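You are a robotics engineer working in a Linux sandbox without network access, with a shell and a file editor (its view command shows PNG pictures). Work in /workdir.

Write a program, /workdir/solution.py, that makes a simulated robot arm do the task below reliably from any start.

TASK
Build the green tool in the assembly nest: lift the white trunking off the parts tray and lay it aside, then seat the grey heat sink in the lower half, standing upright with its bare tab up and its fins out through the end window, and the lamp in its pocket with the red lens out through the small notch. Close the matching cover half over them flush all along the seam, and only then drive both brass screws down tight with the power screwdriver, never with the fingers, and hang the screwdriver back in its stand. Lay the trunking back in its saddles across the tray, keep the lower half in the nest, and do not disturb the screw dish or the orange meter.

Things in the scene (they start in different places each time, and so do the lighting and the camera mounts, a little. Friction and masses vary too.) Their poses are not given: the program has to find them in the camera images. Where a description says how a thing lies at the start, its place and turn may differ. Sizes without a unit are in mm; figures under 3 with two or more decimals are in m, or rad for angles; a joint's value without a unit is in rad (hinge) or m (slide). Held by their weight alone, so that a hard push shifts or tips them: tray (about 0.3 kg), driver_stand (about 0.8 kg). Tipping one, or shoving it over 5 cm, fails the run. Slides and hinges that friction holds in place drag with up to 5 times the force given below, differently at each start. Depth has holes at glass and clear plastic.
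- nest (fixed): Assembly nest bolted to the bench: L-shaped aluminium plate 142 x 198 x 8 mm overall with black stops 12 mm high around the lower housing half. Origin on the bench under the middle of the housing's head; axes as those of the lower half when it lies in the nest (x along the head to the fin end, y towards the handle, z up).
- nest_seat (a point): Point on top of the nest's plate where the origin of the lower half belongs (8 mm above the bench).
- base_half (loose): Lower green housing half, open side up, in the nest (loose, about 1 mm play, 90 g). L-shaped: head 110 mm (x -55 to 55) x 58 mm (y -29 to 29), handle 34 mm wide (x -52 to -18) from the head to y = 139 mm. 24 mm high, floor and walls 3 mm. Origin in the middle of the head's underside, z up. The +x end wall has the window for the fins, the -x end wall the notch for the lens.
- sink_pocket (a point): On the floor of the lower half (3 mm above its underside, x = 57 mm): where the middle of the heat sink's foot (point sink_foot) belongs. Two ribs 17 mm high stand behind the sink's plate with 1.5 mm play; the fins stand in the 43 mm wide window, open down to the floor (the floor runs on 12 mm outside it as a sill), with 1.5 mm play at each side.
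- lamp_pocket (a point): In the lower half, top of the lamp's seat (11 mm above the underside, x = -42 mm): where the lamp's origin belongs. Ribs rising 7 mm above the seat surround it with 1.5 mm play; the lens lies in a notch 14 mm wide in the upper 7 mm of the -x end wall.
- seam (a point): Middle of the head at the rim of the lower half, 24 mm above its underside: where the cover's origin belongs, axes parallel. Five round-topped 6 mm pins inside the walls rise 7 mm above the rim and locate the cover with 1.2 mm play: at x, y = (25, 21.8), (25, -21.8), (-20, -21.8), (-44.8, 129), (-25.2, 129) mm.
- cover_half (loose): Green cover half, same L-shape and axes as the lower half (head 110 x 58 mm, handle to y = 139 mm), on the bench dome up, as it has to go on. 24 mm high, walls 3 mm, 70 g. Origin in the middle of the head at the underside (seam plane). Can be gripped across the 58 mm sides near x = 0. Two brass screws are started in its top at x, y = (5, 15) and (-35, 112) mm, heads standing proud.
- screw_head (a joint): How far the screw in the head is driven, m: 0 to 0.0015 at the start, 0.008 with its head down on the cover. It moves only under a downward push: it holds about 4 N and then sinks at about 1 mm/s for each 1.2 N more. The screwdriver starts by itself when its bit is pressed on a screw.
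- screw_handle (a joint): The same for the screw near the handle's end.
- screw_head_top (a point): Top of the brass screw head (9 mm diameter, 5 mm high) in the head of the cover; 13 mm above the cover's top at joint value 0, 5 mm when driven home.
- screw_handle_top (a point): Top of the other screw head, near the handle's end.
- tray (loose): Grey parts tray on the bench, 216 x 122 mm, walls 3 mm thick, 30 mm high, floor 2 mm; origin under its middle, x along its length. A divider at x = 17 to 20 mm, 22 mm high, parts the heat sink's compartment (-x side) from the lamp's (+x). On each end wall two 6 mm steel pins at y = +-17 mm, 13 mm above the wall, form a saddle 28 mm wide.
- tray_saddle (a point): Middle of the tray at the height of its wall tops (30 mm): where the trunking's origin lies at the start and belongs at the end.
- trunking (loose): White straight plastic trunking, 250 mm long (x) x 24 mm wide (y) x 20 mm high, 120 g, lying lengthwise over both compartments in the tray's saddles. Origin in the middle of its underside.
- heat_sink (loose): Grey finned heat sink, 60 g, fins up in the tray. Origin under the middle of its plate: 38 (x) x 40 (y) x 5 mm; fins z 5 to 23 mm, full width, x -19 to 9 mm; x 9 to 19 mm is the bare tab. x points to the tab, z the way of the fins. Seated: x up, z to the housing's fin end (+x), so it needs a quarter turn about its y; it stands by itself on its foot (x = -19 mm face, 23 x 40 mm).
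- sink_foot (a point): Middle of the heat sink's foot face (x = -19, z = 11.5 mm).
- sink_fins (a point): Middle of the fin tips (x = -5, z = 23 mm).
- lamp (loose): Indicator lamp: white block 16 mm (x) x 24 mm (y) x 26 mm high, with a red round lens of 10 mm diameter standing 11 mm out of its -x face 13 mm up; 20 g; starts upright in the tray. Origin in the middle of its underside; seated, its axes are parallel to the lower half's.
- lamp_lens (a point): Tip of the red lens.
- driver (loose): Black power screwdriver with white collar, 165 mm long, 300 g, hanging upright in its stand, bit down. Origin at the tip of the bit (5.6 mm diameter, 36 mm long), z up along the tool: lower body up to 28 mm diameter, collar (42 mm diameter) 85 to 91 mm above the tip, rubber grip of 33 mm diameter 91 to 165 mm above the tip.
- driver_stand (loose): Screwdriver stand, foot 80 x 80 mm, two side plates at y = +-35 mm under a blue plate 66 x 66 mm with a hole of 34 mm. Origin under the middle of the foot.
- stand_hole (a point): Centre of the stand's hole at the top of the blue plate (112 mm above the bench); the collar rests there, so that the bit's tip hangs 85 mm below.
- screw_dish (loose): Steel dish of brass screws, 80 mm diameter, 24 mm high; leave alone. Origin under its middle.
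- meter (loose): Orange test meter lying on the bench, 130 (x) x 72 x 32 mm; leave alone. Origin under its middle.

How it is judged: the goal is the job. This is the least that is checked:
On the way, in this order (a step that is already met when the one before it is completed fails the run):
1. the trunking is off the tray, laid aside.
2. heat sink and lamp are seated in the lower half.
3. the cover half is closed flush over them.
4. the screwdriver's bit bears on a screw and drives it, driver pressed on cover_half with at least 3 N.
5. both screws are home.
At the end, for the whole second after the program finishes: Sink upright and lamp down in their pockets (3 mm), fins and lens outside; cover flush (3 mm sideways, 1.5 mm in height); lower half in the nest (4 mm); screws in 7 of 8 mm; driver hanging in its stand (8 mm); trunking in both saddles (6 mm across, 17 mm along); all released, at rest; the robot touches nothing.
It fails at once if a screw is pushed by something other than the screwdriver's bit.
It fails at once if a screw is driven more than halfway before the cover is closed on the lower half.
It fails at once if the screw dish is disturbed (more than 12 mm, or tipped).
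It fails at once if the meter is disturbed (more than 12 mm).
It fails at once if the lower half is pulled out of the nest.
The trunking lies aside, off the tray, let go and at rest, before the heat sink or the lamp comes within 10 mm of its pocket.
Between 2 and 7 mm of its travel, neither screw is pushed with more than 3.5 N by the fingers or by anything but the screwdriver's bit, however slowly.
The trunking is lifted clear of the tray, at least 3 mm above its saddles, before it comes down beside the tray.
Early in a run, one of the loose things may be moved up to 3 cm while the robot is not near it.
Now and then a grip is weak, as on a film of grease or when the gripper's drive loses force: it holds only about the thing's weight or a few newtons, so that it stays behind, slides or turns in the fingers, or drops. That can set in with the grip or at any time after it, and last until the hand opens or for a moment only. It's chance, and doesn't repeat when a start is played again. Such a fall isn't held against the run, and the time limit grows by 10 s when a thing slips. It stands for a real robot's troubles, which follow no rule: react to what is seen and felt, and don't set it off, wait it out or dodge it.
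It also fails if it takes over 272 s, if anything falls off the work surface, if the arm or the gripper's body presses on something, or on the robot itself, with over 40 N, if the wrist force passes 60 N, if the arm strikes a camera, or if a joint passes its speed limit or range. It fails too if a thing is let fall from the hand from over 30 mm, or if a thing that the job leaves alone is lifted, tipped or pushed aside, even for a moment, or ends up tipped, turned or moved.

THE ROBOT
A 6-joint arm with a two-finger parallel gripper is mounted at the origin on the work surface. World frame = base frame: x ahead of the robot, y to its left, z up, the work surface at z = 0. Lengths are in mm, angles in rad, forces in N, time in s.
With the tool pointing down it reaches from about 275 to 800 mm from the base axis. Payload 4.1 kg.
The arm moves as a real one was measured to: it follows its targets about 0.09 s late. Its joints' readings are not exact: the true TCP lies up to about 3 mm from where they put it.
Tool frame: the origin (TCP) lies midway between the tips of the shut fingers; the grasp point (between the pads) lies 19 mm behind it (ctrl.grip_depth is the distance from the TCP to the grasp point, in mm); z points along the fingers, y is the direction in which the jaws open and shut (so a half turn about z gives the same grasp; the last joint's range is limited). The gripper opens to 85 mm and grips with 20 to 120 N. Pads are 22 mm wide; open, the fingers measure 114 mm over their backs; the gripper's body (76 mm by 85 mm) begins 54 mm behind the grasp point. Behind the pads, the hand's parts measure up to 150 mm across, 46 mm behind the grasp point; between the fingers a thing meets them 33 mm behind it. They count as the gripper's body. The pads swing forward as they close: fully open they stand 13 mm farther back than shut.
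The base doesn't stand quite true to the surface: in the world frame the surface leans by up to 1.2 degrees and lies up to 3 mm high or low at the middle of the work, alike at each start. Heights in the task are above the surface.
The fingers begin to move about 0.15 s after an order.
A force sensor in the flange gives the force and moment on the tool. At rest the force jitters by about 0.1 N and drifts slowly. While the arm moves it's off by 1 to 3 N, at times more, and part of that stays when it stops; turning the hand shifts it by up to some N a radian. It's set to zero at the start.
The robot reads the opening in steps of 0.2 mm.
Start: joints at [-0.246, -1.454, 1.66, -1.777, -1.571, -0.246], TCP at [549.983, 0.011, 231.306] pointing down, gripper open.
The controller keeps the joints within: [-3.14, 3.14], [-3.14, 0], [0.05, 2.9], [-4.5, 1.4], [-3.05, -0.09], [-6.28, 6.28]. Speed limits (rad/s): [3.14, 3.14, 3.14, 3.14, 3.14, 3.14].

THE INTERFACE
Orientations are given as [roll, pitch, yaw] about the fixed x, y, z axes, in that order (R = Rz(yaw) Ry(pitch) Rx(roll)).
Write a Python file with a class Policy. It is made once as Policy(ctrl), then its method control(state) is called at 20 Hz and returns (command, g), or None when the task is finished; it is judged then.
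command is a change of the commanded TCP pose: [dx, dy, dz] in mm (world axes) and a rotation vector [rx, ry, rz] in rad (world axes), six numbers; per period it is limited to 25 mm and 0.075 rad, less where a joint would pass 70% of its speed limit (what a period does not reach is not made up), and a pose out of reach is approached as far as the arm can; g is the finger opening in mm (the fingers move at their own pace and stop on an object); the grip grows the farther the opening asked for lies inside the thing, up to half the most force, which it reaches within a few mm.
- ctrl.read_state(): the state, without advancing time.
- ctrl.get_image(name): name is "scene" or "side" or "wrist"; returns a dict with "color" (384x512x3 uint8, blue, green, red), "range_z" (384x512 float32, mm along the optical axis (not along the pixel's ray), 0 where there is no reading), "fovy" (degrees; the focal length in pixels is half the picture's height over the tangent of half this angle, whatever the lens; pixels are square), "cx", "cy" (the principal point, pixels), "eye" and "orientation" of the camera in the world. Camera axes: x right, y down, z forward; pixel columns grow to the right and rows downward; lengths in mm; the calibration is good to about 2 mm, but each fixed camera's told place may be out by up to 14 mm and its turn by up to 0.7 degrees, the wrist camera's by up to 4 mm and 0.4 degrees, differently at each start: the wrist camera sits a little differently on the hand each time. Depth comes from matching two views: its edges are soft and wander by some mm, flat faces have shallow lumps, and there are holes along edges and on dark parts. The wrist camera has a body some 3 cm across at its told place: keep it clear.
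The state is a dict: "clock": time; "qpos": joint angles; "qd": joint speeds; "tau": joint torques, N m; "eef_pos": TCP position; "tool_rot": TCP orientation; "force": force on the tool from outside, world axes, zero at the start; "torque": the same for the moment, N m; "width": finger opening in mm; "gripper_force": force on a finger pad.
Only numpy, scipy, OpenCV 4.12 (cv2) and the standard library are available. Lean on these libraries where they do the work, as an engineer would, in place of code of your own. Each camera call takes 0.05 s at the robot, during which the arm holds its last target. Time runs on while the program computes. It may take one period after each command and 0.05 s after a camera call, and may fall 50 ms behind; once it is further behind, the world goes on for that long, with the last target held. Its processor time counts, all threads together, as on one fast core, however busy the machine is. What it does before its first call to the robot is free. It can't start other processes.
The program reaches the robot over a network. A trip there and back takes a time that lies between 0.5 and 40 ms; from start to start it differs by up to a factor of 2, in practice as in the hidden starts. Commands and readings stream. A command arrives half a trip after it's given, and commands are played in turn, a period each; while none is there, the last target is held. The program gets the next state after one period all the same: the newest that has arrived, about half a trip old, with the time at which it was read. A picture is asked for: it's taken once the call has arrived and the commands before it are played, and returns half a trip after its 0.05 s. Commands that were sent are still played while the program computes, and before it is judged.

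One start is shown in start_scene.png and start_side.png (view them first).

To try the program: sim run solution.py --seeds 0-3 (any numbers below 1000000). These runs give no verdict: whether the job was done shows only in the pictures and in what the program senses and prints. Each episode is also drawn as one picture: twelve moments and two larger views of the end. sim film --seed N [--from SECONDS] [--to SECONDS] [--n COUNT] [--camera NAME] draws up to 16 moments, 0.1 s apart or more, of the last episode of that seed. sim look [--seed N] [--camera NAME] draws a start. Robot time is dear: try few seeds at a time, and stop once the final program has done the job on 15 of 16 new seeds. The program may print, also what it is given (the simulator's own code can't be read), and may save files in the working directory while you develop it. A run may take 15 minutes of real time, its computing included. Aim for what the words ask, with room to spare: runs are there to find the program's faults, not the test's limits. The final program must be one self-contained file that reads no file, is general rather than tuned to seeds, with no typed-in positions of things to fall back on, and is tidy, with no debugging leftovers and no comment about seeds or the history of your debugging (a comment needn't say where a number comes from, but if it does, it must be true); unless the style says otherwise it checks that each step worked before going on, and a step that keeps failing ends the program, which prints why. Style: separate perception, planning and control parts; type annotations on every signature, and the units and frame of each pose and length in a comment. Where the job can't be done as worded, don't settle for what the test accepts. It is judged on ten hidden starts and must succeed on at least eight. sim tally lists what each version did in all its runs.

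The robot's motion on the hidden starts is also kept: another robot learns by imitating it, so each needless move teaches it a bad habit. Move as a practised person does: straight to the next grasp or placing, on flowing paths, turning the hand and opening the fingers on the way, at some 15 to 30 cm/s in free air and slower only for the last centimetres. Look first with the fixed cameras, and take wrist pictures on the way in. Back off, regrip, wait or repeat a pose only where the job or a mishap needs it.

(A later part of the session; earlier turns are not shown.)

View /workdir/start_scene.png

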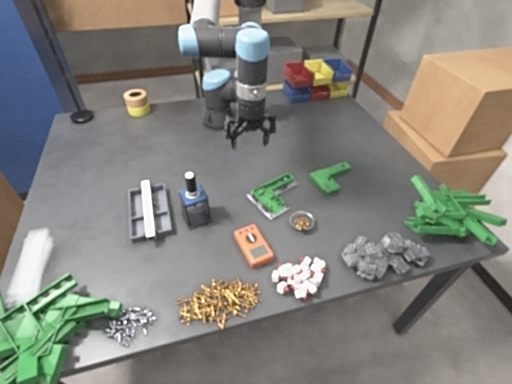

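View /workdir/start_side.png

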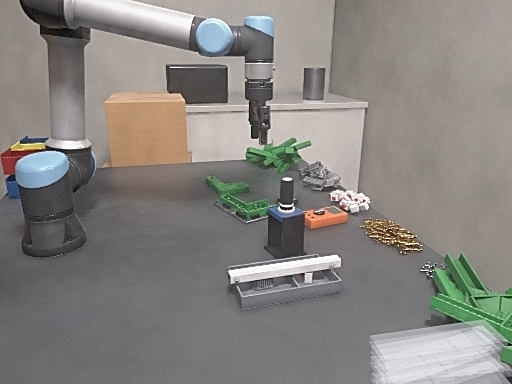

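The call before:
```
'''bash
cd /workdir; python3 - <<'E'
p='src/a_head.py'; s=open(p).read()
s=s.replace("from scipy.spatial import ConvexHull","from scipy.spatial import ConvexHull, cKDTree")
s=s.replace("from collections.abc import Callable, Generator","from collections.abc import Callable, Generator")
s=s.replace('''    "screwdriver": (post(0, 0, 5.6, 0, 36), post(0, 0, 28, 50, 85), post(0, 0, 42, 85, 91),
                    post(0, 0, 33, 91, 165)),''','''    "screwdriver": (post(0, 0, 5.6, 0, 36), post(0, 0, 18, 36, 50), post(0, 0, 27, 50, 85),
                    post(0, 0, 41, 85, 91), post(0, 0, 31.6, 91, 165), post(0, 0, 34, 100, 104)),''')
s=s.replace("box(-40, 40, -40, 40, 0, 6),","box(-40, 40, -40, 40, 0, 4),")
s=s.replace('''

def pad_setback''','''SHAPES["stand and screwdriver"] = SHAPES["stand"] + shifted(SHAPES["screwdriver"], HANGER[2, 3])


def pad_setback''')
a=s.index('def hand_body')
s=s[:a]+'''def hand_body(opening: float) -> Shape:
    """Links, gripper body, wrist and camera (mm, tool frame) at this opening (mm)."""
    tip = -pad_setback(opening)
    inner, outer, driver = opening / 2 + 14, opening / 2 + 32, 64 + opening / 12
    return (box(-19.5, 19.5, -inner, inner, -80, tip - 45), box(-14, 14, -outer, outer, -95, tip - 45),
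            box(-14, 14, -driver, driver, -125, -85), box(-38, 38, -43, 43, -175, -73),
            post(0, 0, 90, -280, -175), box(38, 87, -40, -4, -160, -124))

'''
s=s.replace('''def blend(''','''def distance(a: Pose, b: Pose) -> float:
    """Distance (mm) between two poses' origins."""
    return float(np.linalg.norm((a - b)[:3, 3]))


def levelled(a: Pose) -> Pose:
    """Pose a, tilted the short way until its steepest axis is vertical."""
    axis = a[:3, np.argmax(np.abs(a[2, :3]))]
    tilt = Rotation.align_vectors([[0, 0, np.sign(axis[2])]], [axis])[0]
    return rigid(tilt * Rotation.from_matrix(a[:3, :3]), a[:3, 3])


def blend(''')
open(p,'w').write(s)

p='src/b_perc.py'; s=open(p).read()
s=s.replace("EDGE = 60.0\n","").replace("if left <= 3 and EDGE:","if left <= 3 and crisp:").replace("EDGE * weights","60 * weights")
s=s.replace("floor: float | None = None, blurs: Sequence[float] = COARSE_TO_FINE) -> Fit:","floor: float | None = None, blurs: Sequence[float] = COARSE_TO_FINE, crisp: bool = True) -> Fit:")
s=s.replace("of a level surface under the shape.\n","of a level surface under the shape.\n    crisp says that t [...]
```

def fit_in_hand(view: View, name: str, tool: Pose, grip: Pose) -> Pose | None:
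    """A held part's pose in the tool frame, given the TCP's pose and the grip expected; None if unseen.

    The pads leave it three freedoms: to slide along them either way, and to turn between them.
    """
    shape = SHAPES[name]
    fit = refine(view, shape, tool @ grip, (0, 2, 4), tool)
    if not fit.good or fit.seen < 0.6:
        starts = [tool @ pose(z=slide - 8, pitch=pitch) @ pose(z=8) @ grip
                  for pitch in np.arange(-5, 6) * 0.3 for slide in (0, 10, 22)]
        fit = max((refine(view, shape, start, (0, 2, 4), tool) for start in starts),
                  key=lambda fit: fit.match * min(fit.seen + 0.3, 1))
    elif name == "lamp" and angle_between(fit.pose, tool @ grip) < 0.06:  # too small to show so slight a turn
        fit = refine(view, shape, tool @ grip, (0, 2), tool)
    return inv(tool) @ fit.pose if fit.good else None


def screw_travel_left(view: View, cover: Pose, screw: int) -> float:
    """How far (mm) a screw's head stands above its home; nan if it is hidden."""
    points = apply(inv(cover), view.points()[0])
    off_axis = np.linalg.norm(points[:, :2] - SCREWS[screw], axis=1)
    head = points[(off_axis < 3) & (points[:, 2] > 20) & (points[:, 2] < 42), 2]
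    top = points[(off_axis > 8) & (off_axis < 13) & (np.abs(points[:, 2] - 24) < 3), 2]
    if len(head) < 8 or len(top) < 30:
        return np.nan
    return float(np.percentile(head, 60) - np.median(top) - (SCREW_HOME - 24))

'''
open(p,'w').write(s)

p='src/c_plan.py'; s=open(p).read()
s=s.replace('''    def __init__(self, obstacles: Array, places: Array, cell: float) -> None:
        """obstacles are points and places are x, y (mm); cell is in mm."""''','''    def __init__(self, obstacles: Array, places: Array, cell: float, ground: float = 0.0) -> None:
        """obstacles are points and places are x, y (mm); cell and the bench's height, ground, are in mm."""''').replace("size, cell), 0)\n        self.grown","size, cell), np.float32(ground))\n        self.grown")
s=s.replace("    distance = float(np.linalg.norm(way))","    span = float(np.linalg.norm(way))").replace("max(distance, 1)","max(span, 1)").replace("max(distance, TURN","max(span, TURN").replace("0.05 * distance","0.05 * span")
s=s.replace("least < np.linalg.norm(goal[:3, 3] - start[:3, 3]) + 50","least < distance(start, goal) + 50")
a=s.index('GRASPS: dict'); b=s.index('def free_spot')
s=s[:a]+'''def slanted_grasps(centre: Sequence[float], across: Pose, width: float, depths: Sequence[float]) -> list[Grasp]:
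    """Grasps from all round a point (mm, part frame), with the jaws along the y axis of across.

    width (mm) is the part's there; the tips reach the depths (mm) past the point.
    """
    return [grasp for lean in all_round(np.pi / 12) for depth in depths
            for grasp in pinches(pose(*centre) @ across @ pose(pitch=lean) @ pose(z=depth), width, 12, -0.08 * depth)]


# Grasps with which a part can go to its seat.
GRASPS: dict[str, list[Grasp]] = {
    "trunking": pinches(pose(z=5) @ DOWN, 24, 24) + [g for x in (-30, 30) for g in pinches(pose(x, 0, 5) @ DOWN, 24, 12, 2)],
    "heat sink": sink_grasps(),
    "lamp": pinches(pose(3.5, 0, 11.5) @ DOWN, 24, 16) + pinches(pose(3.5, 0, 15) @ DOWN, 24, 7, 1),
    "cover": (pinches(pose(-3, 0, 6) @ DOWN, 58, 20)
              + [g for lean in (-0.35, 0.35) for g in pinches(pose(0, 0, 9, pitch=lean) @ DOWN, 58, 16, 1.5)]
              + pinches(pose(-35, 55, 6, yaw=np.pi / 2) @ DOWN, 34, 20, 2.5)),
    "screwdriver": [g for yaw in all_round(np.pi / 12)[:12] for g in pinches(pose(z=117, yaw=yaw) @ DOWN, 33, 24)],
}

# For a part that has fallen awkwardly: more grasps, and the ways (bench frame) to stand it, best first.
ON_EDGE = pose(roll=np.pi / 2)
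RESCUE_GRASPS: dict[str, list[Grasp]] = {
    "heat sink": (slanted_grasps((-5, 0, 11.5), np.eye(4), 40, (-6, -1, 5))
                  + slanted_grasps((-5, 0, 11.5), ON_EDGE, 23, (-6, -1, 5))),
    "lamp": (slanted_grasps((0, 0, 13), np.eye(4), 24, (-7, -3, 2))
             + slanted_grasps((0, 0, 13), ON_EDGE, 26, (-7, -3, 2))),
    "screwdriver": slanted_grasps((0, 0, 133), np.eye(4), 33, (6, 11)),
}
RESTS: dict[str, list[Pose]] = {
    "trunking": [np.eye(4)],
    "cover": [np.eye(4)],
    "heat sink": [pose(pitch=-np.pi / 2), np.eye(4)],
    "lamp": [np.eye(4), pose(pitch=np.pi / 2), ON_EDGE, inv(ON_EDGE), DOWN],
}


def choose_grasp(grasps: Sequence[Grasp], source: Pose, targets: Sequence[Pose], obstacles: Array, ground: float,
                 tool: Pose, last_joint: float) -> tuple[Grasp, Pose] | None:
    """The grasp and the target, with little turning and much room, for moving a part from source.

    ground (mm) is the bench's height, tool the TCP's pose now, last_joint (rad) how far the hand is wound.
    """
    here = Terrain(obstacles, source[None, :2, 3], 2.0, ground)
    there = Terrain(obstacles, targets[0][None, :2, 3], 2.0, ground)
    options = []
    for grasp, target in itertools.product(grasps, targets):
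        pick, place = source @ grasp.tool, target @ grasp.tool
        if max(pick[2, 2], place[2, 2]) < -0.35 and max(abs(pick[2, 1]), abs(place[2, 1])) < 0.7:
            winding = abs(wound(last_joint, (pick, place)))
            turning = angle_between(tool, pick) + angle_between(pick, place)
            if winding < 5.5:
                options.append((turning + 0.6 * max(winding - 2, 0) + grasp.cost, grasp, target, pick, place))
    best, least = None, np.inf
    for cost, grasp, target, pick, place in sorted(options, key=lambda option: option[0]):
        if cost >= least:
            break
        if (here.room(pick, fingers(grasp.opening), (1,)) and here.room(pick, pads(grasp.width), (1,))
                and apply(place, skin(fingers(grasp.width), 3))[:, 2].min() > ground + 1):
            room = min(here.room(pick, hand_body(grasp.opening), (2, 6, 12)),
                       there.room(place, hand_body(grasp.width + 8), (2, 6, 12)))
            cost += {0: np.inf, 2: 3.0, 6: 0.8, 12: 0.0}[room]
            if cost < least:
                best, least = (grasp, target), cost
    return best


def on_bench(shape: Shape, at: Pose, ground: float) -> Pose:
    """A shape's pose, raised or lowered until it touches the bench, whose height (mm) is ground."""
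    return raised(at, ground - float(apply(at, skin(shape, 20))[:, 2].min()))


'''+s[b:]
s=s.replace('''def free_spot(obstacles: Array, shape: Shape, now: Pose) -> Pose:
    """A pose near now, turned alike, at which a shape rests on bare bench with room for the hand."""''','''def free_spot(obstacles: Array, shape: Shape, now: Pose, ground: float) -> Pose:
    """A pose near now, turned alike, where a shape rests on the bare bench (height ground, mm) with room for the hand."""''')
s=s.replace("terrain.top < 1)","terrain.top < 6)")
s=s.replace("return moved(now, [*shifts[np.argmin(cost)], -outline[:, 2].min() - now[2, 3]])","return on_bench(shape, moved(now, [*shifts[np.argmin(cost)], 0]), ground)")
s+='''
@dataclass(frozen=True)
class Seat:
    """Where a part belongs, and how it goes in. Heights are in mm above the seated pose."""
    host: str
    pose: Pose                  # the part in the host's frame
    look: float                 # height of the last picture
    clear: float                # height down to which the part may still move sideways
    tight: tuple[float, float]  # heights between which it could catch on the host
    speed: float                # mm/s there
    play: tuple[float, ...]     # mm along the host's axes by which it may end up off its seat


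SEATS = {
    "heat sink": Seat("lower half", SINK_SEAT, 55, 30, (23, 15), 11, (2.0, 2.2, 1.5)),
    "lamp": Seat("lower half", LAMP_SEAT, 60, 25, (9, 3), 11, (2.4, 2.4, 1.5)),
    "cover": Seat("lower half", SEAM, 100, 30, (19, 2), 13, (3.0, 3.0, 1.2)),
    "screwdriver": Seat("stand", HANGER, 115, 92, (52, 32), 30, (5.0, 5.0, 3.0)),
    "trunking": Seat("tray", SADDLE, 70, 25, (15, 9), 14, (10.0, 4.0, 2.5)),
}

'''
open(p,'w').write(s)

p='src/d_ctrl.py'; s=open(p).read()
a=s.index('@dataclass\nclass Load')
s=s[:a].replace("TRIES = 4\n","TRIES = 5                                           # of each step\nFIRM = 15.0                                         # N on a pad; less is a weak grip\n")
s=s.replace('''    def hold(''','''    def halt(self) -> None:
        """Stop at once where the arm is, which also takes the load off a contact."""
        self.hold(moved(self.sent, (self.tool - self.sent)[:3, 3]))

    def hold(''')
s+='''@dataclass
class Load:
    """What the hand carries."""
    name: str
    grip: Pose      # the part in the tool frame
    width: float    # mm, the part between the pads
    source: Pose    # the TCP when the part was gripped
    target: Pose    # where the part is to go


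class Scene:
    """What is known of the things on the bench, and the pictures that keep it up to date."""

    def __init__(self, ctrl: Any, arm: Arm) -> None:
        self.ctrl, self.arm = ctrl, arm
        self.mount = np.eye(4)           # the wrist camera's true pose in its told frame
        self.tool_in_eye = np.eye(4)     # the TCP in the wrist camera's frame
        self.scene_eye = np.eye(4)       # the scene camera's corrected pose
        self.at: dict[str, Pose] = {}    # where each part was last seen or put
        self.clutter = np.zeros((0, 3))  # mm, points on all other things
        self.ground = 0.0                # mm, the bench's height at the place last looked at

    def look_around(self) -> None:
        """Calibrate the cameras, and find the bench and the large parts."""
        image = self.ctrl.get_image("wrist")
        self.mount = mount_correction(image, self.arm.tool, self.arm.state["width"])
        view = View(image, told_eye(image) @ self.mount)
        self.tool_in_eye = inv(view.eye) @ self.arm.tool
        self.arm.rebase(bench_under(view.points(3)[0]))
        view.eye = inv(self.arm.bench) @ view.eye
        fixed = [fixed_view(self.ctrl.get_image(name)) for name in ("scene", "side")]
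        self.at, self.clutter = survey(fixed)
        self.scene_eye = fixed[0].eye

        # What the wrist camera sees too tells by how much the fixed cameras are out.
        points, colours = view.points(2)
        lower = locate(view, only(points, is_green(colours)), "lower half", self.at["lower half"], spread=0.2)
        stand = self.stand_in(view)
        shift = np.zeros(3)  # mm
        if stand.good:
            shift[:2] = (stand.pose - self.at["stand"])[:2, 3]
        elif lower.good:
            afar = [refine(other, SHAPES["lower half"], self.at["lower half"], floor=0).pose for other in fixed]
            shift[:2] = (lower.pose - np.mean(afar, axis=0))[:2, 3]
        self.at = {name: moved(at, shift) for name, at in self.at.items()}
        self.clutter, self.scene_eye = self.clutter + shift, moved(self.scene_eye, shift)
        if lower.good:
            self.put("lower half", lower.pose)
        if stand.good:
            self.put("stand and screwdriver", stand.pose)

    def put(self, name: str, at: Pose) -> None:
        """Note a part's pose, and that of what goes with it."""
        if name == "stand and screwdriver":
            self.at["stand"], self.at["screwdriver"] = at, moved(self.at["screwdriver"], (at - self.at["stand"])[:3, 3])
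        else:
            self.at[name] = at
        if name == "lower half":
            self.at["nest"] = raised(at, -NEST_SEAT)

    def snap(self) -> View:
        """Take a wrist picture."""
        image = self.ctrl.get_image("wrist")
        return View(image, inv(self.arm.bench) @ told_eye(image) @ self.mount)

    def obstacles(self, *without: str) -> Array:
        """Points (mm) on everything but the parts named."""
        parts = [apply(at, skin(SHAPES[name], 3)) for name, at in self.at.items() if name not in without]
        return np.concatenate([self.clutter, *parts])

    def stand_in(self, view: View) -> Fit:
        """The stand with the screwdriver, if the wrist picture takes it in."""
        stand = self.at["stand"]
        if not view.shows(raised(stand, 112)[:3, 3]) or view.eye[2, 3] < 260:
            return Fit(stand, 0.0, 0.0)
        return locate(view, view.points(2)[0], "stand and screwdriver", stand, spread=np.pi)

    def watch_stand(self) -> None:
        """Check with the scene camera that the stand, which the hand passes closely, has not been moved."""
        stand = self.at["stand"]
        if np.linalg.norm((self.arm.tool - stand)[:2, 3]) > 170:
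            view = View(self.ctrl.get_image("scene"), self.scene_eye)
            fit = refine(view, SHAPES["stand and screwdriver"], stand, floor=0)
            if not fit.good:
                fit = find_stand(view, stand[:3, 3], 60)
            if fit.good and distance(fit.pose, stand) > 9:
                self.put("stand and screwdriver", fit.pose)

    def update(self, view: View, name: str) -> bool:
        """Refine a part's pose by a picture that may show it only in part; returns whether it did."""
        fit = refine(view, SHAPES[name], self.at[name], floor=0)
        if not fit.good and name != "lower half":
            fit = locate(view, view.points(2)[0], name, self.at[name], spread=0.2)
        if fit.good:
            self.put(name, fit.pose)
        return fit.good

    def see(self, view: View, name: str, radius: float = 45.0, spread: float = 0.3) -> bool:
        """Look for a part within radius (mm) and spread (rad) of its last pose; returns whether it is there."""
        guess = self.at[name]
        self.ground = float(apply(view.bench(), guess[:3, 3] * [1, 1, 0])[2])
        points, _ = view.points(2)
        for other in {"tray", "lower half"} - {name}:
            points = only(points, ~within(points, SHAPES[other], self.at[other], 3))
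        lowest = float(apply(guess, skin(SHAPES[name], 20))[:, 2].min())
        floor = lowest - guess[2, 3] if lowest < self.ground + 8 else None
        fit = locate(view, points, name, guess, radius, spread, floor)
        if fit.good:
            self.put(name, fit.pose)
        return fit.good

    def recognise(self, view: View, name: str) -> bool:
        """Look for a part in any pose among what else a wrist picture shows; returns whether it is there."""
        for host in ("tray", "lower half"):
            if view.shows(apply(self.at[host], skin(SHAPES[host], 20))).mean() > 0.4:
                self.update(view, host)
        known = {other: at for other, at in self.at.items() if other != name}
        clumps = strangers(view, known, 3.5, (view.eye @ self.tool_in_eye)[2, 3] - 15)
        clumps.sort(key=lambda clump: np.linalg.norm(clump.mean(0)[:2] - self.at[name][:2, 3]))
        at, score = max((identify(view, name, clump) for clump in clumps[:3]),
                        key=lambda found: found[1], default=(None, 0.0))
        if score < 0.55:
            return False
        if name == "screwdriver":  # round, so its turn about its own axis is ours to choose
            at = at @ pose(yaw=np.arctan2(at[2, 1], at[2, 0]))
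        elif angle_between(at, levelled(at)) < 0.1:
            at = refine(view, SHAPES[name], levelled(at)).pose
        if name == "trunking":
            at = upright_bar(at)
        self.put(name, at)
        self.ground = float(apply(view.bench(), at[:3, 3] * [1, 1, 0])[2])
        return True

    def stray_places(self, name: str) -> list[Array]:
        """Places (mm) where the scene camera shows something new, nearest a lost part's last pose first."""
        view = View(self.ctrl.get_image("scene"), self.scene_eye)
        known = {other: at for other, at in self.at.items() if other != name}
        clutter = cKDTree(self.clutter[:, :2])
        places = [clump.mean(0) for clump in strangers(view, known, 9, 90)
                  if np.mean(clutter.query(clump[:, :2])[0] < 10) < 0.7]
        places = [p for p in places if p[0] > 100 and WORK_RING[0] < np.hypot(*p[:2]) < WORK_RING[1]]
        return sorted(places, key=lambda p: np.linalg.norm(p[:2] - self.at[name][:2, 3]))

    def seat_of(self, name: str, like: Pose | None = None) -> Pose:
        """Where a part belongs; for a symmetric part, the way round that is nearest like, or its last pose."""
        seat = self.at[SEATS[name].host] @ SEATS[name].pose
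        yaw = heading(inv(seat) @ (self.at[name] if like is None else like))
        return seat @ pose(yaw={"screwdriver": yaw, "trunking": np.pi * round(yaw / np.pi)}.get(name, 0))

    def off_seat(self, name: str) -> Array:
        """How far (mm, along the host's axes) any corner of a part lies from where it belongs."""
        corners = np.array(SHAPES[name])[:, CORNERS].reshape(-1, 3)
        host = inv(self.at[SEATS[name].host])
        return np.abs(apply(host @ self.at[name], corners) - apply(host @ self.seat_of(name), corners)).max(0)

    def seated(self, name: str) -> bool:
        return name in self.at and bool(np.all(self.off_seat(name) < SEATS[name].play))

    def inspect(self, view: View, name: str) -> bool:
        """Measure a part that should be in its seat; returns whether it is."""
        host = SEATS[name].host
        if name == "cover":  # it hides its host, so the bench around it is the reference for its height
            fit = refine(view, SHAPES[name], self.seat_of(name), FREE)
            at = raised(inv(view.bench()) @ fit.pose, self.at["nest"][2, 3])
        else:
            self.update(view, host)
            fit = refine(view, SHAPES[name], self.seat_of(name), (0, 1, 2) if name == "screwdriver" else FLAT)
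            at = fit.pose
        self.put(name, at)
        return fit.good and label_agrees(view, name, at) and self.seated(name)


class Job:
    """The task, as routines that yield once per control period."""

    def __init__(self, ctrl: Any, arm: Arm) -> None:
        self.arm, self.scene = arm, Scene(ctrl, arm)
        self.load: Load | None = None
        self.missing: str | None = None  # a part that has to be looked for
        self.loose = {0, 1}              # the screws that are not yet home

    # ---- The steps. Each can be begun again after a mishap. ----

    def run(self) -> Steps:
        self.scene.look_around()
        yield
        yield from self.persist("lay the trunking aside", self.clear_tray)
        yield from self.persist("seat the heat sink", lambda: self.install("heat sink"))
        yield from self.persist("seat the lamp", lambda: self.install("lamp", "heat sink"))
        yield from self.persist("close the cover", lambda: self.install("cover"))
        yield from self.persist("drive the screws and hang the screwdriver", self.fasten)
        yield from self.persist("lay the trunking back", lambda: self.install("trunking"))
        yield from self.wait(len(self.arm.queue) + len(SMOOTHING))

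    def persist(self, title: str, step: Callable[[], Steps]) -> Steps:
        """Carry out a step, recovering from mishaps a few times before giving up."""
        for attempt in range(TRIES):
            try:
                if attempt:
                    yield from self.recover()
                yield from step()
                print(f"{self.arm.state['clock']:5.1f} s  done: {title}")
                return
            except Mishap as why:
                print(f"{self.arm.state['clock']:5.1f} s  mishap: {why}")
                last = why
        raise Mishap(f"could not {title}: {last}")

    def clear_tray(self) -> Steps:
        scene = self.scene
        aside = free_spot(scene.obstacles("trunking"), SHAPES["trunking"], levelled(scene.at["trunking"]), scene.ground)
        if not within(apply(scene.at["trunking"], skin(SHAPES["trunking"], 20)), (box(-108, 108, -61, 61, 0, 60),),
                      scene.at["tray"], 15).any() and scene.at["trunking"][2, 3] < 10:
            return
        yield from self.fetch("trunking", lambda: aside)
        aside = free_spot(scene.obstacles("trunking"), SHAPES["trunking"], levelled(scene.at["trunking"]), scene.ground)
        yield from self.set_down(aside, 3.5)

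    def install(self, *names: str) -> Steps:
        """Put each part in its seat unless it is there, and check all of them afterwards."""
        scene = self.scene
        if "heat sink" not in scene.at or "lamp" not in scene.at:
            yield from self.scan_tray()
        for name in names:
            if not scene.seated(name):
                yield from self.fetch(name, lambda: scene.seat_of(name))
                yield from self.insert()
                yield from self.withdraw(names)

    def fasten(self) -> Steps:
        scene = self.scene
        if not scene.seated("screwdriver"):
            yield from self.rehang()
        if not self.loose:
            return
        over_screw = scene.at["cover"] @ pose(*SCREWS[min(self.loose)], SCREW_PROUD)
        yield from self.fetch("screwdriver", lambda: moved(levelled(scene.at["screwdriver"]),
                                                           (over_screw - scene.at["screwdriver"])[:3, 3]))
        for screw in sorted(self.loose, key=lambda k: distance(scene.at["cover"] @ pose(*SCREWS[k]), scene.at["stand"]),
                            reverse=True):
            yield from self.drive(screw)
        yield from self.insert()
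        yield from self.withdraw(["screwdriver"])

    def scan_tray(self) -> Steps:
        """Find heat sink and lamp in their compartments, on the way to them."""
        scene, tray, tool = self.scene, self.scene.at["tray"], self.arm.end
        look = pose(tray[0, 3], tray[1, 3], 125, yaw=heading(tool)) @ pose(-35, -22) @ DOWN
        look[:2, 3] += (tool - look)[:2, 3] * min(1.0, 40 / max(np.linalg.norm((tool - look)[:2, 3]), 1))
        view = yield from self.approach(look, raised(look, -30), 56)
        scene.update(view, "tray")
        for name, x in (("heat sink", -44), ("lamp", 62)):  # mm, the compartment's middle in the tray's frame
            yield
            scene.put(name, scene.at["tray"] @ pose(x, 0, 2))
            if not (scene.see(view, name, 55, np.pi) or scene.recognise(view, name)):
                del scene.at[name]
                raise Mishap(f"the {name} is not in the tray")

    # ---- Picking ----

    def plan(self, name: str, grasps: Sequence[Grasp], targets: Sequence[Pose]) -> tuple[Grasp, Pose] | None:
        scene = self.scene
        return choose_grasp(grasps, scene.at[name], targets, scene.obstacles(name), scene.ground,
                            self.arm.end, self.arm.state["qpos"][5])

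    def fetch(self, name: str, target: Callable[[], Pose]) -> Steps:
        """Pick a part up in a grip with which it can go to its target, turning it over first if it must."""
        for _ in range(TRIES):
            choice = self.plan(name, GRASPS[name], [target()])
            yield
            if choice is None:
                yield from self.turn_over(name)
            elif (yield from self.pick(name, *choice)):
                return
        raise Mishap(f"the {name} cannot be brought into a good grip")

    def pick(self, name: str, grasp: Grasp, target: Pose) -> Steps:
        """Grip a part and begin to lift it; returns False if it is found to lie too differently."""
        arm, scene = self.arm, self.scene
        expected = scene.at[name]
        tall = name == "screwdriver" and scene.seated(name)
        back = 70 if name in ("heat sink", "lamp") else 115  # mm along the tool
        view = yield from self.approach(expected @ grasp.tool @ pose(z=-back), expected @ grasp.tool @ pose(z=35 - back),
                                        grasp.opening)
        if not (yield from self.sight(view, name)):
            self.missing = name
            raise Mishap(f"the {name} is not where it was")
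        if angle_between(expected, scene.at[name]) > 0.35:
            return False
        if distance(expected, scene.at[name]) > 8 and not self.plan(name, [grasp], [target]):
            return False

        tool = scene.at[name] @ grasp.tool
        arm.queue.clear()
        arm.go([tool @ pose(z=-62 if tall else -38), tool @ pose(z=-8)], APPROACH)
        arm.go([tool], CLOSE)
        yield from self.wait(len(arm.queue) + 4)
        arm.opening = grasp.width - 5
        yield
        if self.loose and name != "screwdriver":
            scene.watch_stand()
        for _ in range(14):
            yield from self.wait(1)
            if arm.state["gripper_force"] > FIRM:
                break
        yield from self.wait(1)
        if arm.state["gripper_force"] < FIRM or abs(arm.state["width"] + 1.5 - grasp.width) > 2.5:
            arm.opening = grasp.opening
            yield from self.wait(6)
            raise Mishap(f"the fingers did not close firmly on the {name}")
        self.load = Load(name, inv(grasp.tool), grasp.width, tool, target)
        arm.go([raised(tool, 95 if tall else 22)], APPROACH)
        return True

    def sight(self, view: View, name: str) -> Steps:
        """Measure the part about to be gripped, and what it rests in; returns whether it is seen."""
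        scene = self.scene
        on_tray = name == "trunking" and "heat sink" not in scene.at and scene.seated(name)
        if name == "screwdriver" and scene.seated(name):
            stand = scene.stand_in(view)
            if stand.good:
                scene.put("stand and screwdriver", stand.pose)
                yield
                if scene.inspect(view, name):
                    return True
        elif name in ("heat sink", "lamp") and distance(scene.at[name], scene.at["tray"]) < 125:
            scene.update(view, "tray")
            yield
        if not scene.see(view, name):
            return scene.recognise(view, name)
        yield
        if on_tray:  # only the divider tells the tray's ends apart
            first = refine(view, SHAPES["tray"], scene.at[name] @ inv(SADDLE), floor=0)
            second = refine(view, SHAPES["tray"], first.pose @ FLIP, floor=0, blurs=FINE)
            scene.put("tray", max(first, second, key=lambda fit: fit.match).pose)
            yield
        return True

    # ---- Placing ----

    def regard_load(self, view: View) -> None:
        """Measure how the load sits in the fingers."""
        load = self.load
        grip = fit_in_hand(view, load.name, view.eye @ self.scene.tool_in_eye, load.grip)
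        if grip is None:
            raise Mishap(f"the {load.name} is not seen in the fingers")
        slid, turned = distance(grip, load.grip), angle_between(grip, load.grip)
        load.grip = grip
        if turned > 0.3 or (slid > 4 and load.name in ("heat sink", "lamp")):
            raise Mishap(f"the {load.name} has shifted in the fingers")

    def insert(self) -> Steps:
        """Carry the load to its seat, lower it in and let go."""
        arm, scene, load = self.arm, self.scene, self.load
        seat = SEATS[load.name]
        if load.name == "screwdriver" and load.grip[2, 2] < -0.9:
            load.target = arm.end @ load.grip

        for _ in range(2):
            tool = scene.seat_of(load.name, load.target) @ inv(load.grip)
            view = yield from self.approach(raised(tool, seat.look), raised(tool, max(seat.look - 30, seat.clear)))
            scene.update(view, seat.host)
            yield from self.wait(1)
            self.regard_load(view)
            yield from self.wait(1)
            tool = scene.seat_of(load.name, load.target) @ inv(load.grip)
            arm.queue.clear()
            arm.go([raised(tool, seat.clear)], APPROACH)
            arm.go([raised(tool, seat.tight[0])], CLOSE)
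            yield from self.wait(len(arm.queue) - 1)
            for _ in range(4):
                arm.go([raised(tool, min(seat.tight[1], (arm.end - tool)[2, 3]))], seat.speed)
                arm.go([raised(tool, 2)], CLOSE)
                arm.go([raised(tool, -1)], CREEP)
                force = yield from self.descend()
                if force is None or (arm.tool - tool)[2, 3] < 2.5:
                    yield from self.release()
                    return
                if np.linalg.norm(force[:2]) < 0.25 * force[2]:
                    break
                tool = moved(tool, [*(0.5 * force[:2] / np.linalg.norm(force[:2])), 0])  # give way to a slope
                arm.go([raised(tool, (arm.end - tool)[2, 3] + 0.5)], CREEP)
            arm.go([raised(tool, seat.clear)], CLOSE)
        raise Mishap(f"the {load.name} catches on the {seat.host}")

    def set_down(self, spot: Pose, doubt: float) -> Steps:
        """Put the load down at a pose whose height is known to within doubt (mm), and let go."""
        tool = spot @ inv(self.load.grip)
        tips = apply(tool, skin(fingers(self.load.width), 3))[:, 2].min() - self.scene.ground  # mm
        self.travel(raised(tool, doubt + 17))
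        self.arm.go([raised(tool, doubt)], CLOSE)
        yield from self.wait(len(self.arm.queue))
        self.arm.go([raised(tool, -min(6, tips + 2))], CREEP)
        yield from self.descend()
        yield from self.release()
        self.arm.go([raised(self.arm.end, 25)], APPROACH)
        yield from self.wait(len(self.arm.queue) - 1)

    def descend(self) -> Steps:
        """Play the queue until the load touches; returns the force (N) of the touch, or None."""
        arm = self.arm
        history = deque([arm.state["force"]] * 8, maxlen=8)
        for _ in range(len(arm.queue) + len(SMOOTHING)):
            yield from self.wait(1)
            force = arm.state["force"] - np.median(history, axis=0)
            speed = distance(arm.lead[0], arm.lead[-1]) / (PERIOD * len(arm.lead))  # mm/s
            if force[2] > 3.5 + 0.06 * speed:
                arm.halt()
                return force
            history.append(arm.state["force"])
        return None

    def release(self) -> Steps:
        arm, load = self.arm, self.load
        self.scene.put(load.name, arm.end @ load.grip)
        self.load = None
        arm.opening = load.width + 8
        for _ in range(12):
            yield
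            if arm.state["width"] > load.width + 1:
                return
        raise Mishap("the fingers do not open")

    def withdraw(self, names: Sequence[str]) -> Steps:
        """Rise from a part just seated, and check on the way that the parts named are in their seats."""
        self.arm.go([raised(self.arm.end, 125 if "screwdriver" in names else 100)], APPROACH)
        yield from self.wait(len(self.arm.queue) - 3)
        view = self.scene.snap()
        for name in names:
            yield
            if not self.scene.inspect(view, name):
                self.missing = name
                raise Mishap(f"the {name} is not properly in its seat")

    # ---- Screws ----

    def drive(self, screw: int) -> Steps:
        """Set the bit on a screw, push until it is home, and check it on the way up."""
        arm, scene, load = self.arm, self.scene, self.load
        yaw = heading(inv(scene.at["cover"]) @ arm.end @ load.grip)
        head = pose(*SCREWS[screw], SCREW_PROUD, yaw=yaw)  # cover frame
        tool = scene.at["cover"] @ head @ inv(load.grip)
        view = yield from self.approach(raised(tool, 38), raised(tool, 14))
        self.check_screws(view)
        yield from self.wait(1)
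        self.regard_load(view)
        if arm.state["gripper_force"] < FIRM:
            raise Mishap("the grip on the screwdriver is too weak to push with")
        tool = scene.at["cover"] @ head @ inv(load.grip)
        arm.queue.clear()
        arm.go([raised(tool, 9), raised(tool, 2.5)], CLOSE)
        arm.go([raised(tool, 1.5)], CREEP)
        yield from self.wait(len(arm.queue) + 2)

        zero, running = arm.state["force"][2], 0.0  # N
        travel = SCREW_PROUD - SCREW_HOME           # mm
        for _ in range(round(10 / PERIOD)):
            push, depth = arm.state["force"][2] - zero, (tool - arm.tool)[2, 3]
            if depth < travel - 2:
                running = max(running, push)
            if push > 31 or (push > max(running + 9, 16) and depth > travel - 1) or depth > travel + 7:
                break
            arm.nudge(-PERIOD * float(np.clip(0.4 * (35 - push), 1, 6.5)))
            yield
        if push > 12 and (depth > travel + 2 or arm.state["gripper_force"] < FIRM):
            yield from self.regrip_pressed(tool, depth - travel)
        arm.go([raised(arm.end, 22)], CLOSE)
        if push < 12 or depth < travel - 1.5:
            yield from self.wait(len(arm.queue))
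            raise Mishap("a screw did not go home")
        self.loose.discard(screw)
        if not self.loose:
            arm.go([raised(arm.end, 45)], APPROACH)
            yield from self.wait(len(arm.queue) - 1)
            self.check_screws(scene.snap())
            if self.loose:
                raise Mishap("a screw still stands proud")

    def regrip_pressed(self, tool: Pose, slid: float) -> Steps:
        """Renew the grip on a screwdriver that has slid (mm) up to the palm, which holds it on the screw."""
        self.load.grip = pose(z=-max(slid, 0)) @ self.load.grip
        for opening in (self.load.width + 5, self.load.width - 5):
            self.arm.opening = opening
            for _ in range(5):
                yield
        yield from self.wait(3)

    def check_screws(self, view: View) -> None:
        """Measure the closed cover, and take note of any driven screw that still stands proud."""
        fit = refine(view, SHAPES["cover"], self.scene.at["cover"], floor=-32)
        if not fit.good:
            raise Mishap("the cover is not seen on the lower half")
        self.scene.put("cover", fit.pose)
        self.loose |= {k for k in range(len(SCREWS)) if screw_travel_left(view, fit.pose, k) > 1.2}

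    # ---- Recovering ----

    def recover(self) -> Steps:
        """Empty the hand safely and find any part that is missing."""
        arm = self.arm
        arm.queue.clear()
        if self.load:
            yield from self.unload()
        if self.missing:
            yield from self.find(self.missing)

    def unload(self) -> Steps:
        """Put the load back where it came from if that is just below, else in a safe place."""
        arm, scene, load = self.arm, self.scene, self.load
        if self.over_source():
            load.source, source = raised(load.source, -1e3), load.source
            arm.go([raised(source, min(6, (arm.end - source)[2, 3]))], CLOSE)
            arm.go([source], CREEP)
            yield from self.descend()
            yield from self.release()
        elif load.name == "screwdriver":
            yield from self.insert()
            yield from self.withdraw([load.name])
        else:
            now = arm.end @ load.grip
            rests = [tipped_to(now, rest) for rest in RESTS[load.name]]
            rest = max(rests, key=lambda rest: -(rest @ inv(load.grip))[2, 2])
            if (rest @ inv(load.grip))[2, 2] > -0.5:
                rest = levelled(now)
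            yield from self.set_down(free_spot(scene.obstacles(load.name), SHAPES[load.name], rest, scene.ground), 15)
            self.missing = load.name

    def over_source(self) -> bool:
        """Whether the load is still above the place where it was gripped."""
        offset = (self.arm.tool - self.load.source)[:3, 3]
        return bool(np.linalg.norm(offset[:2]) < 12 and offset[2] < 100)

    def find(self, name: str) -> Steps:
        """Look for a part from above its last pose, then wherever the scene camera shows something new."""
        arm, scene = self.arm, self.scene
        places = deque([apply(scene.at[name], skin(SHAPES[name], 20)).mean(0)])
        for tried in range(4):
            if not places:
                break
            height = 150 if name in ("heat sink", "lamp") else 230
            look = pose(*places.popleft()[:2], height, yaw=heading(arm.end)) @ pose(-25, -22) @ DOWN
            look[:2, 3] *= np.clip(np.linalg.norm(look[:2, 3]), 340, 740) / np.linalg.norm(look[:2, 3])
            arm.go([raised(arm.end, 30)], APPROACH)
            self.travel(look)
            yield from self.wait(len(arm.queue) // 2)
            arm.opening = 85
            yield from self.wait(len(arm.queue) + len(SMOOTHING))
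            if scene.recognise(scene.snap(), name):
                self.missing = None
                return
            if not tried:
                places.extend(scene.stray_places(name))
        raise Mishap(f"the {name} cannot be found")

    def turn_over(self, name: str) -> Steps:
        """Move a part that lies awkwardly to a free place, stood as usefully as one grip allows."""
        scene, shape = self.scene, SHAPES[name]
        now = scene.at[name]
        for rest in RESTS.get(name, []):
            spot = free_spot(scene.obstacles(name), shape, tipped_to(now, rest), scene.ground)
            targets = [rigid(Rotation.from_euler("z", yaw), spot[:3, 3]) @ moved(spot, -spot[:3, 3])
                       for yaw in (all_round(np.pi / 4) if name in RESCUE_GRASPS else [0])]
            choice = self.plan(name, RESCUE_GRASPS.get(name, GRASPS[name]), targets)
            if choice:
                if (yield from self.pick(name, *choice)):
                    yield from self.set_down(choice[1], 6)
                    scene.put(name, choice[1])
                return
        raise Mishap(f"there is no room to grip the {name}")

    def rehang(self) -> Steps:
        """Pick the fallen screwdriver up by its side and hang it in its stand."""
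        hangers = [self.scene.at["stand"] @ HANGER @ pose(yaw=yaw) for yaw in all_round(np.pi / 6)]
        for _ in range(TRIES):
            choice = self.plan("screwdriver", RESCUE_GRASPS["screwdriver"], hangers)
            if choice is None:
                break
            if (yield from self.pick("screwdriver", *choice)):
                yield from self.insert()
                yield from self.withdraw(["screwdriver"])
                return
        raise Mishap("there is no room to grip the fallen screwdriver")

    # ---- Moving ----

    def travel(self, goal: Pose) -> None:
        """Queue a free way to a TCP pose."""
        opening = 4.0 * np.ceil(max(self.arm.opening, self.arm.state["width"]) / 4)
        body = [skin(fingers(opening) + hand_body(opening), 22)]
        carried = [self.load.name] if self.load else []
        body += [apply(self.load.grip, skin(SHAPES[name], 20)) for name in carried]
        self.arm.go(route(self.scene.obstacles(*carried), self.arm.end, goal, np.concatenate(body)), CRUISE)

    def approach(self, look: Pose, hover: Pose, opening: float | None = None) -> Steps:
        """Go to the TCP pose look and drift on to hover; returns the picture taken on the way.

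        The fingers go to the opening (mm) meanwhile.
        """
        self.arm.opening = opening or self.arm.opening
        self.travel(look)
        yield from self.wait(len(self.arm.queue))
        self.arm.go([hover], CLOSE)
        yield from self.wait(4)
        view = self.scene.snap()
        yield from self.wait(1)
        return view

    def wait(self, periods: int) -> Steps:
        """Let the arm move on, watching for a knock and for a failing grip."""
        arm = self.arm
        for _ in range(periods):
            yield
            if np.linalg.norm(arm.state["force"]) > 42:
                arm.halt()
                raise Mishap("the hand ran into something")
            load = self.load
            if load and arm.state["width"] < arm.opening + 0.7 and arm.state["gripper_force"] < 1:
                if not self.over_source():
                    self.scene.put(load.name, on_bench(SHAPES[load.name], arm.tool @ load.grip, 0))
                    self.missing = load.name
                self.load = None
                raise Mishap(f"the {load.name} slipped out of the fingers")
            if load and arm.state["gripper_force"] < FIRM and self.over_source():
                raise Mishap(f"the grip on the {load.name} is weak")


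class Policy:
    def __init__(self, ctrl: Any) -> None:
        for shape in SHAPES.values():  # fill the caches before the clock starts
            creases(shape), skin(shape, 3), skin(shape, 20)
        self.arm = Arm(ctrl.read_state())
        self.job = Job(ctrl, self.arm)
        self.steps = self.job.run()

    def control(self, state: dict[str, Any]) -> tuple[Array, float] | None:
        self.arm.state = state
        try:
            next(self.steps)
        except StopIteration:
            return None
        except Mishap as why:
            print(f"Stopped: {why}.")
            return None
        return self.arm.command(), self.arm.opening
'''
s=s.replace('''    def command(self)''','''    def nudge(self, height: float) -> None:
        """Add a rise (mm) to this period's command, without smoothing."""
        self.lead.extend([raised(tool, height) for tool in self.lead])

    def command(self)''')
open(p,'w').write(s)

p='src/c_plan.py'; s=open(p).read()
s=s.replace('''def on_bench(''','''def tipped_to(now: Pose, rest: Pose) -> Pose:
    """Pose now, tipped the short way until the same side is up as in rest."""
    tilt = Rotation.align_vectors([[0, 0, 1]], [now[:3, :3] @ rest[2, :3]])[0]
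    return rigid(tilt * Rotation.from_matrix(now[:3, :3]), now[:3, 3])


def on_bench(''')
open(p,'w').write(s)
p='src/b_perc.py'; s=open(p).read()
s=s.replace('''def fit_in_hand''','''def upright_bar(at: Pose) -> Pose:
    """The trunking's outline is the same upside down: of the two poses, the one with its top up."""
    return at if at[2, 2] > 0 else at @ pose(z=20, roll=np.pi)


def fit_in_hand''')
open(p,'w').write(s)
E
cat > dev/logger.py <<'E'


# ---- development logging ----
import pickle, os, time, traceback
np.set_printoptions(precision=2, suppress=True, linewidth=200)
def show(T): return np.round(np.r_[T[:3, 3], np.degrees(Rotation.from_matrix(T[:3, :3]).as_euler('xyz'))], 2)
def rel(a, b): return np.r_[(b - a)[:3, 3], np.degrees(turn_between(a, b))]
def _wrap(cls, name, after):
    f = getattr(cls, name)
    def g(s, view, n=None, *a):
        old = s.at.get(n); r = f(s, view, n, *a); after(s, n, old, r); return r
    setattr(cls, name, g)
_last = [None]; _refine = refine
def refine(*a, **k): _last[0] = _refine(*a, **k); return _last[0]
q = lambda: '%.2f/%.2f' % (_last[0].match, _last[0].seen)
VERBOSE = True
def P(*a):
    if VERBOSE: print('     ', *a)
_wrap(Scene, 'see', lambda s, n, old, r: P('see', n, r, rel(old, s.at[n])[[0, 1, 2, 5]], q(), 'ground %.1f' % s.ground))
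_wrap(Scene, 'update', lambda s, n, old, r: (n == 'tray' and r) or P('upd', n, r, rel(old, s.at[n])[[0, 1, 2, 5]], q()))
_wrap(Scene, 'inspect', lambda s, n, old, r: P('INSPECT', n, r, rel(inv(s.at[SEATS[n].host]) @ s.seat_of(n), inv(s.at[SEATS[n].host]) @ s.at[n]), s.off_seat(n), q()))
_wrap(Scene, 'recognise', lambda s, n, old, r: print('      RECOGNISE', n, r, show(s.at[n])))
_fih = fit_in_hand
def fit_in_hand(v, n, t, g): r = _fih(v, n, t, g); P('hold', n, r if r is None else rel(g, r)[[0, 2, 4]], q()); return r
_stl = screw_travel_left
def screw_travel_left(v, c, k):
    r = _stl(v, c, k)
    if not r > 5: P('screw', k, round(r, 2))
    return r
_idf = identify
def identify(v, n, c): r = _idf(v, n, c); print('      identify', n, len(c), show(r[0]), round(r[1], 2)); return r
_desc = Job.descend
def _d(s):
    r = yield from _desc(s); P('touch', r, 'left', len(s.arm.queue), 'z %.1f' % (s.arm.tool @ s.load.grip)[2, 3]); return r
Job.descend = _d
_P = Policy
class _Ctrl:
    def __init__(s, c, o): s.c, s.o = c, o
    def read_state(s): return s.c.read_state()
    def get_image(s, n):
        im = s.c.get_image(n); j = s.o.job
        s.o.pics.append(dict(im, cam=n, t=s.o.arm.state['clock'], st=s.o.arm.state, at={k: v.copy() for k, v in j.scene.at.items()}, bench=s.o.arm.bench, mount=j.scene.mount,
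                             load=(j.load.name, j.load.grip.copy()) if j.load else None, clutter=j.scene.clutter, scene_eye=j.scene.scene_eye, tie=j.scene.tool_in_eye))
        return im
class Policy(_P):
    def __init__(s, c):
        s.pics, s.log = [], []; super().__init__(_Ctrl(c, s)); s.weak = False
    def control(s, st):
        t0 = time.process_time()
        try: out = super().control(st)
        except Exception: traceback.print_exc(file=__import__('sys').stdout); out = None
        w = bool(s.job.load) and st['gripper_force'] < 30
        if w != s.weak: print('      t=%.2f grip force %.1f width %.1f' % (st['clock'], st['gripper_force'], st['width']), s.job.load and s.job.load.name); s.weak = w
        s.log.append(dict(st=st, out=out, sent=s.arm.sent, cpu=time.process_time() - t0, load=s.job.load.name if s.job.load else None))
        if out is not None and 'inject' in globals(): out = inject(s, st, out)
        if out is None:
            n = '/workdir/data/run_%d_%d.pkl' % (time.time(), os.getpid()); pickle.dump((s.pics, s.log), open(n, 'wb')); print('LOG', n)
        return out
E
cat > dev/t2.py <<'E'
exec(open('dev/lib.py').read())
class C:
    def __init__(s,d): s.d=d
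    def get_image(s,n): return s.d[n]
for s in range(20):
    d=pickle.load(open(f'data/s{s}.pkl','rb')); arm=Arm(d['st']); sc=Scene(C(d),arm); t0=time.time(); sc.look_around(); t1=time.time()
    v=sc.snap(); f=sc.stand_in(v); L=sc.at['lower half']; 
    fv=View(d['scene'],sc.scene_eye); g=refine(fv,SHAPES['stand and screwdriver'],sc.at['stand'],floor=0)
    ok=[]
    for yaw in (np.pi/2,-np.pi/2):
        sc.at['heat sink']=sc.at['tray']@pose(0,0,2,yaw=yaw); o=sc.obstacles('heat sink','trunking')
        c=choose_grasp(GRASPS['heat sink'],sc.at['heat sink']@pose(0,45*np.sign(yaw),0),[sc.seat_of('heat sink')],o,0,arm.tool,-.25); ok.append(c and GRASPS['heat sink'].index(c[0]))
    for n in('cover','trunking'):
        c=choose_grasp(GRASPS[n],sc.at[n],[sc.seat_of(n)],sc.obstacles(n,'heat sink'),0,arm.tool,-.25); ok.append(c and GRASPS[n].index(c[0]))
    print(s,'%.2f'%(t1-t0),'stand',show(inv(L)@sc.at['stand'])[[0,1]],show(sc.at['stand'])[[2,5]],'wrist %.2f %.2f'%(f.match,f.seen),'scene',(g.pose-sc.at['stand'])[:3,3],'%.2f'%g.match,ok,show(free_spot(sc.obstacles('trunking'),SHAPES['trunking'],sc.at['trunking'],0))[:2]-sc.at['trunking'][:2,3])
E
OMP_NUM_THREADS=1 python3 dev/t2.py
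```

```text
0 0.44 stand [126.68 358.09] [ -0.24 -14.85] wrist 0.00 0.00 scene [-0.02 -0.02 -0.  ] 0.85 [8, 8, 0, 0] [  -0. -150.]
1 0.44 stand [-112.92 -271.75] [0.6  4.49] wrist 0.00 0.00 scene [-0.01  0.08 -0.  ] 0.91 [8, 8, 1, 1] [  0. 150.]
2 0.41 stand [105.7 247.9] [1.26 3.64] wrist 0.00 0.00 scene [-0.01  0.01  0.01] 0.93 [8, 8, 1, 0] [   0. -150.]
3 0.42 stand [  78.22 -119.5 ] [0.45 3.33] wrist 0.00 0.00 scene [-0.02 -0.04  0.  ] 0.96 [6, 8, 0, 1] [   0. -150.]
4 0.39 stand [ 189.62 -185.76] [ 2.47 14.69] wrist 0.00 0.00 scene [-0.03 -0.25  0.01] 0.92 [8, 8, 1, 1] [-30. 150.]
5 0.39 stand [120.7  132.41] [0.17 1.23] wrist 0.00 0.00 scene [ 0.   -0.01  0.  ] 0.93 [9, 9, 0, 0] [ -30. -135.]
6 0.42 stand [ 88.28 166.62] [ 0.56 -3.37] wrist 0.00 0.00 scene [ 0.01 -0.02  0.  ] 0.91 [8, 8, 1, 1] [  -0. -150.]
7 0.43 stand [ 75.89 122.8 ] [ -0.06 -16.01] wrist 0.96 1.00 scene [ 0.11  0.28 -0.08] 0.97 [8, 6, 0, 1] [   0. -150.]
8 0.44 stand [ 84.73 118.68] [  0.36 168.47] wrist 0.92 1.00 scene [0.18 0.17 0.22] 0.95 [9, 9, 1, 0] [  -0. -150.]
9 0.40 stand [ -58.64 -121.86] [-0.5  -0.12] wrist 0.82 0.88 scene [-0.08  0.05  0.65] 0.96 [None, 8, 0, 0] [ -60. -135.]
10 0.39 stand [171.89 263.58] [   0.07 -168.85] wrist 0.90 1.00 scene [ 0.14 -0.07  0.91] 0.82 [6, 8, 0, 1] [ -30. -150.]
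11 0.38 stand [166.37  83.44] [  0.17 -13.33] wrist 0.00 0.00 scene [0.2  0.63 0.01] 0.96 [None, None, 1, 1] [  -0. -150.]
12 0.38 stand [ 153.93 -173.96] [0.85 7.86] wrist 0.00 0.00 scene [-0.12  0.14  0.06] 0.95 [9, 6, 0, 1] [ -0. 150.]
13 0.38 stand [205.01 -62.  ] [1.28 5.54] wrist 0.00 0.00 scene [-0.1   0.18  0.07] 0.94 [None, None, 0, 1] [-75. 135.]
14 0.38 stand [ 45.36 287.49] [ 0.28 17.14] wrist 0.00 0.00 scene [-0.03  0.01  0.02] 0.85 [6, 6, 0, 0] [ 60. 135.]
15 0.39 stand [238.55 -52.63] [  0.69 -15.38] wrist 0.00 0.00 scene [ 0.04  0.11 -0.01] 0.92 [4, 4, 0, 1] [   0. -150.]
16 0.44 stand [211.09 -35.42] [1.89 4.97] wrist 0.00 0.00 scene [ 0.01  0.06 -0.02] 0.90 [None, None, 0, 1] [  -0. -150.]
17 0.45 stand [ 95.96 108.51] [0.1  3.35] wrist 0.92 1.00 scene [ 0.04 -0.03  0.54] 0.96 [None, None, 0, 1] [  0. 150.]
18 0.39 stand [  9.65 242.65] [ 0.59 -3.16] wrist 0.93 1.00 scene [2.01 1.13 1.45] 0.76 [8, 8, 0, 1] [ -0. 150.]
19 0.38 stand [  47.54 -112.19] [  0.48 -11.54] wrist 0.96 1.00 scene [-0.1  -0.2   0.77] 0.88 [9, 6, 0, 1] [ -0. 150.]
<string>:970: RuntimeWarning: overflow encountered in multiply
```

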